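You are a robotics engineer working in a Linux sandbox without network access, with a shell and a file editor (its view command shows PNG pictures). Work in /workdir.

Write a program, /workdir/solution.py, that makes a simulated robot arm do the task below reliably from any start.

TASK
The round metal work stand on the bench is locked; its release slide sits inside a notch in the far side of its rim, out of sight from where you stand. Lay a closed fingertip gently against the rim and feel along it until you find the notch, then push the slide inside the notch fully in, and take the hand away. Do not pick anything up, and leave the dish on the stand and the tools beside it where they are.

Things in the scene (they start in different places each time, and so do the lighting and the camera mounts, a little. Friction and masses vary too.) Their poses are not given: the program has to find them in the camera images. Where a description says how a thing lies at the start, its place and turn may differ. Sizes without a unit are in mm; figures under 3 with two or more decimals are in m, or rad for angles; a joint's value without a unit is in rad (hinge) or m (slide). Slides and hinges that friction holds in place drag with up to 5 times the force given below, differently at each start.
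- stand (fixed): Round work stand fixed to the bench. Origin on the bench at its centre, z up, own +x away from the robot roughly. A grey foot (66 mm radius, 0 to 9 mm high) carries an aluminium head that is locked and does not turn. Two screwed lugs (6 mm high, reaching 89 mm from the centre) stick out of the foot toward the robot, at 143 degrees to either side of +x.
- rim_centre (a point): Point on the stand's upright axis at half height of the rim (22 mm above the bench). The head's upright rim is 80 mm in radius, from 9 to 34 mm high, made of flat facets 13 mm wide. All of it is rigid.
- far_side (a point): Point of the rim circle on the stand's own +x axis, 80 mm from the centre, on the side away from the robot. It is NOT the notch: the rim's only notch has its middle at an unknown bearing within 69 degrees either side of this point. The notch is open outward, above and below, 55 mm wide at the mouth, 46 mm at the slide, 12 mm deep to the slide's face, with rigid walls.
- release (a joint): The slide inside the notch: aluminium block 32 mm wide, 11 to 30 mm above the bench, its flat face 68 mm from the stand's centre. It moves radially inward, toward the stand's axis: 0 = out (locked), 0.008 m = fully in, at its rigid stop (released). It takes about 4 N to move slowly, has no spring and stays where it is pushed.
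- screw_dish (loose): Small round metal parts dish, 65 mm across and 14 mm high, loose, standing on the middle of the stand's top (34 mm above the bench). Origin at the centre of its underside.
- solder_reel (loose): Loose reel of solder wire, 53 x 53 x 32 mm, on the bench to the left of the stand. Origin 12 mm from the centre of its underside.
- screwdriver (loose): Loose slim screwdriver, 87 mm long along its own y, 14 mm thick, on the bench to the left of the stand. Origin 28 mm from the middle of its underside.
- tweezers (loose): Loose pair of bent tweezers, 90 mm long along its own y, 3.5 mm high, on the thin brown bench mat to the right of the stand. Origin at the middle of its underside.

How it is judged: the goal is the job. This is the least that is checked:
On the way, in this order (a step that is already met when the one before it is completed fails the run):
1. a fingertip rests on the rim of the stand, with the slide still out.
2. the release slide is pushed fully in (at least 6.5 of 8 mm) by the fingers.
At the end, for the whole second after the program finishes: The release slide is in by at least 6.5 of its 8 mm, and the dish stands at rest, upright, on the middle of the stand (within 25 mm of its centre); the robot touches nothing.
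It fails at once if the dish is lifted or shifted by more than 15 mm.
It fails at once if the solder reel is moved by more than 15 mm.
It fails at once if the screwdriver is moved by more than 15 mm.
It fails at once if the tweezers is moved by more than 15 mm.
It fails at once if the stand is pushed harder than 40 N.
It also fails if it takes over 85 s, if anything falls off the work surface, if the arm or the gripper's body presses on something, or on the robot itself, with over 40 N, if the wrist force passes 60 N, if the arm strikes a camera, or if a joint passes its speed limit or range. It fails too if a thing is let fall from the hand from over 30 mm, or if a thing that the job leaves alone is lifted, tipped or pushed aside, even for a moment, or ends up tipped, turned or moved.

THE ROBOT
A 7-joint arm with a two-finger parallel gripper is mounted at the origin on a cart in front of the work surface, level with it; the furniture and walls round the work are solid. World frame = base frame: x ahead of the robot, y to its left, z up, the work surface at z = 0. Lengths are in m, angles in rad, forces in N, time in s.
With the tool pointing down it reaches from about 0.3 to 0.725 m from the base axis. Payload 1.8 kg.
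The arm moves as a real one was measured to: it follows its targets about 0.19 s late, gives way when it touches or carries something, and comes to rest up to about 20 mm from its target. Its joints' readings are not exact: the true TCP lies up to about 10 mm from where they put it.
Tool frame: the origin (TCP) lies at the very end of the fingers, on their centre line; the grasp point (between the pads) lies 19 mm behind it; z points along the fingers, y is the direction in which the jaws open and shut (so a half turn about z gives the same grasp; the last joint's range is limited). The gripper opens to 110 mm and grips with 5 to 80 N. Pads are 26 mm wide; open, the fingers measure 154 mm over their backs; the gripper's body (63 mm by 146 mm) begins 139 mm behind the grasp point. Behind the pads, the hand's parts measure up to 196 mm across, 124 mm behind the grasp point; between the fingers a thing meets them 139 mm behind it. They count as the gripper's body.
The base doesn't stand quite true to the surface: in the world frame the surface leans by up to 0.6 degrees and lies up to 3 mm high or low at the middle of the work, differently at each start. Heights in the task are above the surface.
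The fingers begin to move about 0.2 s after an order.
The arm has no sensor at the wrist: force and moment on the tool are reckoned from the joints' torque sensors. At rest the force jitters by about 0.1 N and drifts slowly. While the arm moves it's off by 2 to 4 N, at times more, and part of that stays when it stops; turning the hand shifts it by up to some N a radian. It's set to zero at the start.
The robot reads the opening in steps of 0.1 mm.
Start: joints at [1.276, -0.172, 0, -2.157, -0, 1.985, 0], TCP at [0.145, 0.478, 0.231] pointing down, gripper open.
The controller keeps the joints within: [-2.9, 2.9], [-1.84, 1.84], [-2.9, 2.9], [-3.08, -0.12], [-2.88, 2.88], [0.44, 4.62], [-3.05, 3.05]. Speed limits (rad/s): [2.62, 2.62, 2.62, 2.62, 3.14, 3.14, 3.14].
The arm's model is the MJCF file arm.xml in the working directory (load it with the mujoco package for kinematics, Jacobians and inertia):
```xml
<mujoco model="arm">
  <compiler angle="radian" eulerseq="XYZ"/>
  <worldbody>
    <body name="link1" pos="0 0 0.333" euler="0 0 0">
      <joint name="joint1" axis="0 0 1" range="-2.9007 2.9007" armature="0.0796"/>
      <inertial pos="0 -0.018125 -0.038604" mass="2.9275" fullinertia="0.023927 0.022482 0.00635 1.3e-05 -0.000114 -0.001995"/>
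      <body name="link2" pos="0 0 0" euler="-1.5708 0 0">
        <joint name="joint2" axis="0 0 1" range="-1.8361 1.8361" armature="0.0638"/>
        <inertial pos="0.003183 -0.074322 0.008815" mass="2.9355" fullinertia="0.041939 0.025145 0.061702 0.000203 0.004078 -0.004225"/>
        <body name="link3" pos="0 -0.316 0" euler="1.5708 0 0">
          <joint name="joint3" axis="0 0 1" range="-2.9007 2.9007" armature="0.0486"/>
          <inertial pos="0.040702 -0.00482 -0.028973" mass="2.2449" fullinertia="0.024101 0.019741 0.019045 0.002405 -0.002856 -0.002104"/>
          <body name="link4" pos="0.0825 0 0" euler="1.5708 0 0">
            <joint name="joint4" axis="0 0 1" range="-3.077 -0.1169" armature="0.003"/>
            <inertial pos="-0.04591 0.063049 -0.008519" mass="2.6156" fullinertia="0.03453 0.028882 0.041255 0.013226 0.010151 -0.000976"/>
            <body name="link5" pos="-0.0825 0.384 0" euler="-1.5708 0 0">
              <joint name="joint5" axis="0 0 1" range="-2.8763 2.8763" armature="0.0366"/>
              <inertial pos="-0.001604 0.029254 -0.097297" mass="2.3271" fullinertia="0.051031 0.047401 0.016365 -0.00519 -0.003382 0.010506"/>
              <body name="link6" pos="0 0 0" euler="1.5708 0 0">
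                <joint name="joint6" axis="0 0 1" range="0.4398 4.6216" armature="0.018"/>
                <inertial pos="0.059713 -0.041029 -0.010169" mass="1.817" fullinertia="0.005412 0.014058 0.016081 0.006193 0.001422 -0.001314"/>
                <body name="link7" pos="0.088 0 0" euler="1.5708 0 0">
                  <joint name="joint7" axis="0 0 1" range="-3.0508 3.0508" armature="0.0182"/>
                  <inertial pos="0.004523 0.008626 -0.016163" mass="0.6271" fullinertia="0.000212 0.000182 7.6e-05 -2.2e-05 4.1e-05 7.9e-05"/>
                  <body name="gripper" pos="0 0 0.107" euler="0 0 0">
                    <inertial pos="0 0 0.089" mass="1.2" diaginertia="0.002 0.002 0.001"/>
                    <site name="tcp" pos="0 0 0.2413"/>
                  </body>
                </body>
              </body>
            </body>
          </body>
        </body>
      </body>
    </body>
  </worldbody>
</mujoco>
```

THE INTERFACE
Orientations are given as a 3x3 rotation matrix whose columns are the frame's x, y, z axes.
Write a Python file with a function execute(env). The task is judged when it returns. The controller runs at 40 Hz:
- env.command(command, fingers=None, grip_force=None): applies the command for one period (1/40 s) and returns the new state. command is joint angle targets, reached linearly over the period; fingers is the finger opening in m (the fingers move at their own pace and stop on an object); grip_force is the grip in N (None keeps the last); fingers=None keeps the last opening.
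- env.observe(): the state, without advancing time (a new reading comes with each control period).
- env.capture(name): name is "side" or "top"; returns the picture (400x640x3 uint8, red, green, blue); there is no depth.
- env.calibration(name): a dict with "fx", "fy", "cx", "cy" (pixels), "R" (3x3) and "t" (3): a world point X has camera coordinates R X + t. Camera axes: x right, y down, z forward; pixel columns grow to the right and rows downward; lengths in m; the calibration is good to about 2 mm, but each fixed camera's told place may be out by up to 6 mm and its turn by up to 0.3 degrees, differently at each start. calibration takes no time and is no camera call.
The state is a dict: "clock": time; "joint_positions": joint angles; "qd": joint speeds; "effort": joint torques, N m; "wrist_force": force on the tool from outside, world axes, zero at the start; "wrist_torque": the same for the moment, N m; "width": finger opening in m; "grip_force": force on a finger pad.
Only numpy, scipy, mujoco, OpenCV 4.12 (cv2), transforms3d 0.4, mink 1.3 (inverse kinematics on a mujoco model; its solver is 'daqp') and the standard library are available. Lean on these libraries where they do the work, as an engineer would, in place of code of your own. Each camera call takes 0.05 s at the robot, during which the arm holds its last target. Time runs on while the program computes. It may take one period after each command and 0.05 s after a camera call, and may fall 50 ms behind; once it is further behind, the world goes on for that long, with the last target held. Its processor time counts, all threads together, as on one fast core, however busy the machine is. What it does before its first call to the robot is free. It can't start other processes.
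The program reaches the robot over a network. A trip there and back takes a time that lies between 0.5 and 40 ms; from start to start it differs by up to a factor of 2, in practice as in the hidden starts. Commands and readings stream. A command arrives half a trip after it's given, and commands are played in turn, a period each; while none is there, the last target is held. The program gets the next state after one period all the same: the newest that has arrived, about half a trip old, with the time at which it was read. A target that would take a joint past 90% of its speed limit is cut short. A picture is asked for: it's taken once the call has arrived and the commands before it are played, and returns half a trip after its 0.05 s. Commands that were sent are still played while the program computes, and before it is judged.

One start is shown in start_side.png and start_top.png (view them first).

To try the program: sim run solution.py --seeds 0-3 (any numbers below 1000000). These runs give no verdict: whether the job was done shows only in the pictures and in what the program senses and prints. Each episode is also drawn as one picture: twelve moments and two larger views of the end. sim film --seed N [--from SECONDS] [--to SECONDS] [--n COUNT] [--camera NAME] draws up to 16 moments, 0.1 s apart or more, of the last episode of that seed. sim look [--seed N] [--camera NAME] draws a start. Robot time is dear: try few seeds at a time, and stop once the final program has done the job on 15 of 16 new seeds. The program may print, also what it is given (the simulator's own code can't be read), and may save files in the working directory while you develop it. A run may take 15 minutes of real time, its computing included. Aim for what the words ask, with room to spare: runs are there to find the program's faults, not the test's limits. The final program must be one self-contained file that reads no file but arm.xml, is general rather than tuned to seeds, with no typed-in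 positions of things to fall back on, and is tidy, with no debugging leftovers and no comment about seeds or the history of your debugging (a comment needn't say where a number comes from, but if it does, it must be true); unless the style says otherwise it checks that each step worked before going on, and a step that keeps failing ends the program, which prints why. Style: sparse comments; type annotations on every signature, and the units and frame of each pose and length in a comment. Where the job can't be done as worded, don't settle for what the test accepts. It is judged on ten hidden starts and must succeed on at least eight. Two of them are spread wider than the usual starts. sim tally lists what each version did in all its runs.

View /workdir/start_side.png

View /workdir/start_top.png

```bash
cd /workdir; ls -la; sim --help; nproc; python -V
```

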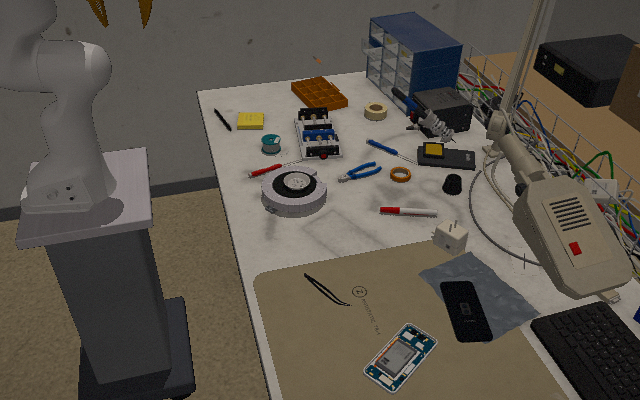

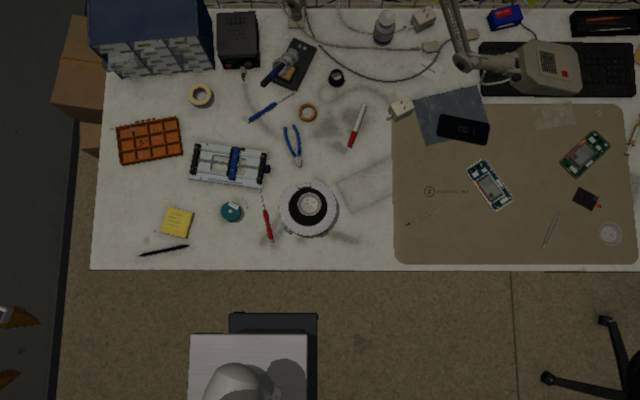

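```text
total 768
drwxr-xr-x  3 agent agent   4096 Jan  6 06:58 .
drwxr-xr-x 23 root  root    4096 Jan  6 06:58 ..
-rw-r--r--  1 agent agent   2521 Jan  1  1970 arm.xml
drwxr-xr-x  2 agent agent   4096 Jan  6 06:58 pics
-rw-r--r--  1 agent agent 441702 Jan  1  1970 start_side.png
-rw-r--r--  1 agent agent 324093 Jan  1  1970 start_top.png
usage: sim [-h] {run,look,film,tally} ...

positional arguments:
  {run,look,film,tally}

options:
  -h, --help            show this help message and exit
4
Python 3.13.15
```

```bash
cd /workdir; sim run --help; sim look --help; sim film --help; ls pics; python -c "
import cv2,numpy as np
a=cv2.imread('start_top.png');b=cv2.imread('start_side.png');print(a.shape)
cv2.imwrite('z.png',np.hstack([cv2.resize(a[150:270,250:370],None,fx=6,fy=6,interpolation=cv2.INTER_CUBIC),cv2.resize(b[130:250,235:355],None,fx=6,fy=6,interpolation=cv2.INTER_CUBIC)]))"
```

View /workdir/z.png

```text
usage: sim run [-h] [--seeds SEEDS] [--film] program

positional arguments:
  program

options:
  -h, --help     show this help message and exit
  --seeds SEEDS
  --film
usage: sim look [-h] [--seed SEED] [--camera CAMERA]

options:
  -h, --help       show this help message and exit
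  --seed SEED
  --camera CAMERA
usage: sim film [-h] [--seed SEED] [--from START] [--to STOP] [--n N]
                [--camera CAMERA]

options:
  -h, --help       show this help message and exit
  --seed SEED
  --from START
  --to STOP
  --n N
  --camera CAMERA
(400, 640, 3)
```

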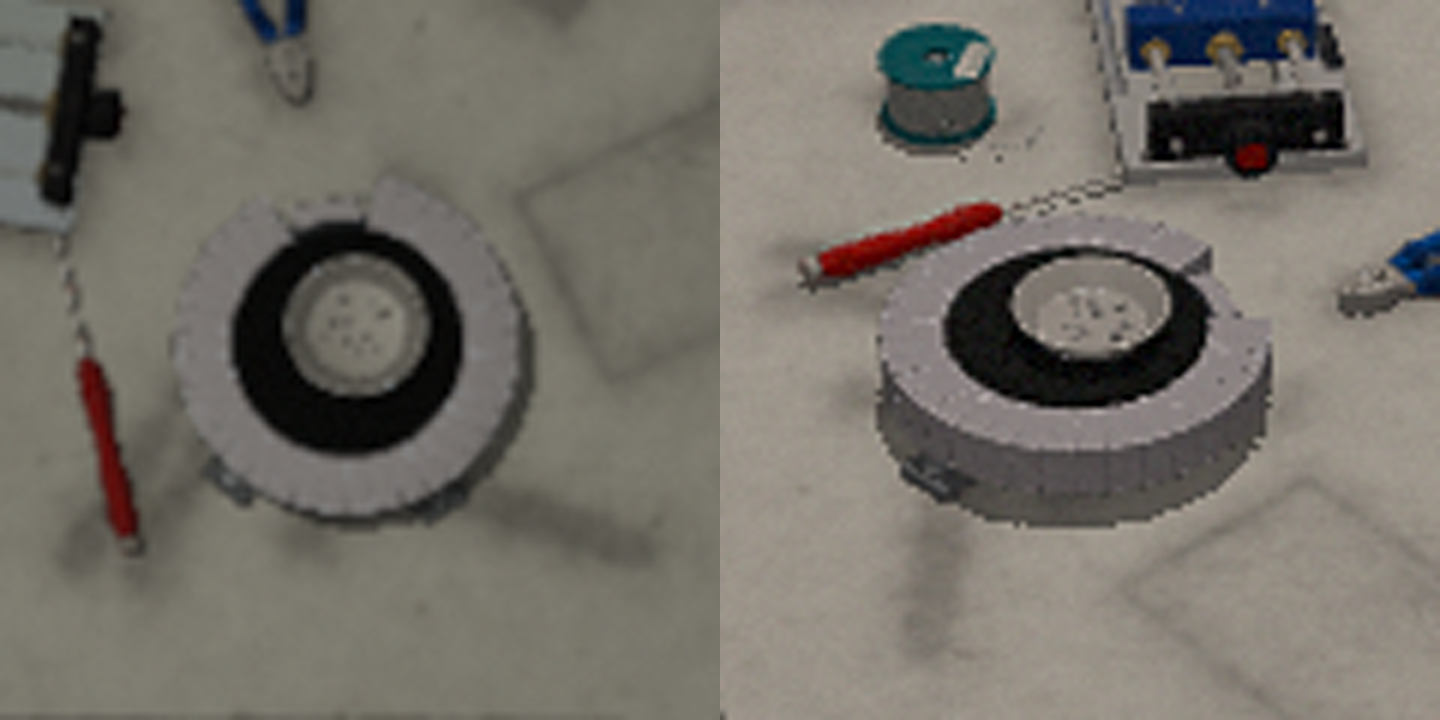

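```bash
cd /workdir; mkdir -p dev; cat > dev/cap.py <<'E'
import numpy as np, pickle, time, os
def execute(env):
    d={n:(env.capture(n),env.calibration(n)) for n in('top','side')}
    s=env.observe(); print(s); print(d['top'][1],d['side'][1])
    pickle.dump(d,open('/workdir/dev/cap_%d.pkl'%time.time_ns(),'wb'))
E
sim run dev/cap.py --seeds 0-1; for i in 2 3; do sim look --seed $i; done; ls pics dev
```

```text
seed 0: ran (1.45 s)
  peaks (forces smoothed over 0.04 s; joint_speed as a share of its limit): {'wrist_N': 0.05, 'joint_speed': 0.0}
  printed:
    {'clock': 0.1417, 'joint_positions': array([ 1.27599893e+00, -1.68039574e-01,  1.63540213e-06, -2.15677767e+00,
           -8.85468711e-07,  1.98540464e+00, -1.16301074e-06]), 'qd': array([-0.00033917,  0.00014983, -0.00043948,  0.00032735, -0.00020622,
            0.00062225, -0.00135841]), 'effort': array([-3.91291798e-02, -2.78215200e+01, -1.93779220e-01,  2.53849712e+01,
            7.52959201e-01,  2.69784398e+00, -7.79830391e-03]), 'wrist_force': array([ 0.05020201, -0.01518314, -0.01756613]), 'wrist_torque': array([-0.00880236,  0.00094573,  0.00193991]), 'grip_force': 0.0, 'width': 0.11049400000000001}
    {'fx': 487.2890801411911, 'fy': 487.2890801411911, 'cx': 320.90190122013485, 'cy': 197.09488102321674, 'R': array([[ 0.00261411, -0.99999095, -0.0033566 ],
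           [-0.98716765, -0.00204462, -0.15967418],
           [ 0.15966588,  0.00373094, -0.98716406]]), 't': array([-0.19980226,  0.52746606,  1.28697134])} {'fx': 561.2099461629538, 'fy': 561.2099461629538, 'cx': 313.57338668377497, 'cy': 190.52639916444465, 'R': array([[ 0.95330474, -0.30126158, -0.02124947],
           [-0.199963  , -0.57689695, -0.79196256],
           [ 0.22632914,  0.75923077, -0.61019977]]), 't': array([-0.54939427,  0.01668845,  1.39880736])}
seed 1: ran (1.43 s)
  peaks (forces smoothed over 0.04 s; joint_speed as a share of its limit): {'wrist_N': 0.04, 'joint_speed': 0.0}
  printed:
    {'clock': 0.125, 'joint_positions': array([ 1.27599993e+00, -1.68018272e-01, -1.43235721e-07, -2.15676608e+00,
           -2.10986022e-07,  1.98540276e+00,  3.46477637e-07]), 'qd': array([ 8.28539076e-04, -7.53042395e-05, -2.62737922e-04,  1.42362701e-04,
           -6.99540146e-05,  1.26063415e-04,  6.62121399e-04]), 'effort': array([-2.18406071e-01, -2.75892368e+01, -4.16748418e-01,  2.53917678e+01,
            7.23681900e-01,  2.68325851e+00, -2.10841905e-02]), 'wrist_force': array([-0.02859684,  0.03899225, -0.00792922]), 'wrist_torque': array([-0.00313192,  0.0025835 , -0.00696475]), 'grip_force': 0.0, 'width': 0.11049400000000001}
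    {'fx': 487.2890801411911, 'fy': 487.2890801411911, 'cx': 320.90190122013485, 'cy': 197.09488102321674, 'R': array([[-0.01910794, -0.99980593,  0.00479377],
           [-0.99167807,  0.01834162, -0.12742917],
           [ 0.12731651, -0.00718879, -0.99183609]]), 't': array([-0.20612579,  0.49929469,  1.29415836])} {'fx': 561.2099461629538, 'fy': 561.2099461629538, 'cx': 313.57338668377497, 'cy': 190.52639916444465, 'R': array([[ 0.95882995, -0.28349656, -0.01657795],
           [-0.19421523, -0.61203765, -0.76660966],
           [ 0.20718487,  0.73826799, -0.64189937]]), 't': array([-0.55326005, -0.01583443,  1.41020947])}
2 run
picture: /workdir/pics/look_1.png
picture: /workdir/pics/look_2.png
dev:
cap.py
cap_1799218754273461254.pkl
cap_1799218754284607900.pkl

pics:
look_1.png
look_2.png
```

```bash
cd /workdir; for i in 4 5 6 7 8 9 10 11 12 13; do sim look --seed $i --camera top; done; python -c "
import cv2,glob
for f in sorted(glob.glob('pics/*')):print(f,cv2.imread(f).shape)"
```

View /workdir/pics/look_1.png

```text
picture: /workdir/pics/look_3.png
picture: /workdir/pics/look_4.png
picture: /workdir/pics/look_5.png
picture: /workdir/pics/look_6.png
picture: /workdir/pics/look_7.png
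picture: /workdir/pics/look_8.png
picture: /workdir/pics/look_9.png
picture: /workdir/pics/look_10.png
picture: /workdir/pics/look_11.png
picture: /workdir/pics/look_12.png
pics/look_1.png (400, 640, 3)
pics/look_10.png (400, 640, 3)
pics/look_11.png (400, 640, 3)
pics/look_12.png (400, 640, 3)
pics/look_2.png (400, 640, 3)
pics/look_3.png (400, 640, 3)
pics/look_4.png (400, 640, 3)
pics/look_5.png (400, 640, 3)
pics/look_6.png (400, 640, 3)
pics/look_7.png (400, 640, 3)
pics/look_8.png (400, 640, 3)
pics/look_9.png (400, 640, 3)
```

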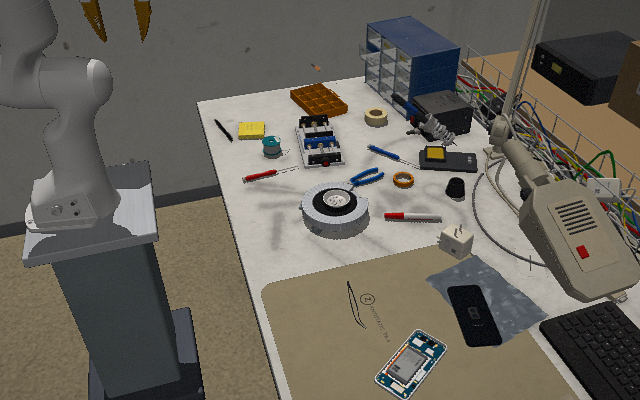

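```bash
cd /workdir; python -c "
import cv2,numpy as np,pickle,glob
ims=[pickle.load(open(f,'rb'))['top'][0][...,::-1] for f in sorted(glob.glob('dev/cap_*'))]+[cv2.imread('pics/look_%d.png'%i) for i in range(3,13)]
t=[cv2.resize(a[100:280,210:410],None,fx=2.4,fy=2.4,interpolation=cv2.INTER_CUBIC) for a in ims]
cv2.imwrite('z.png',cv2.convertScaleAbs(np.vstack([np.hstack(t[i:i+4]) for i in(0,4,8)]),alpha=1.4))"
```

View /workdir/z.png

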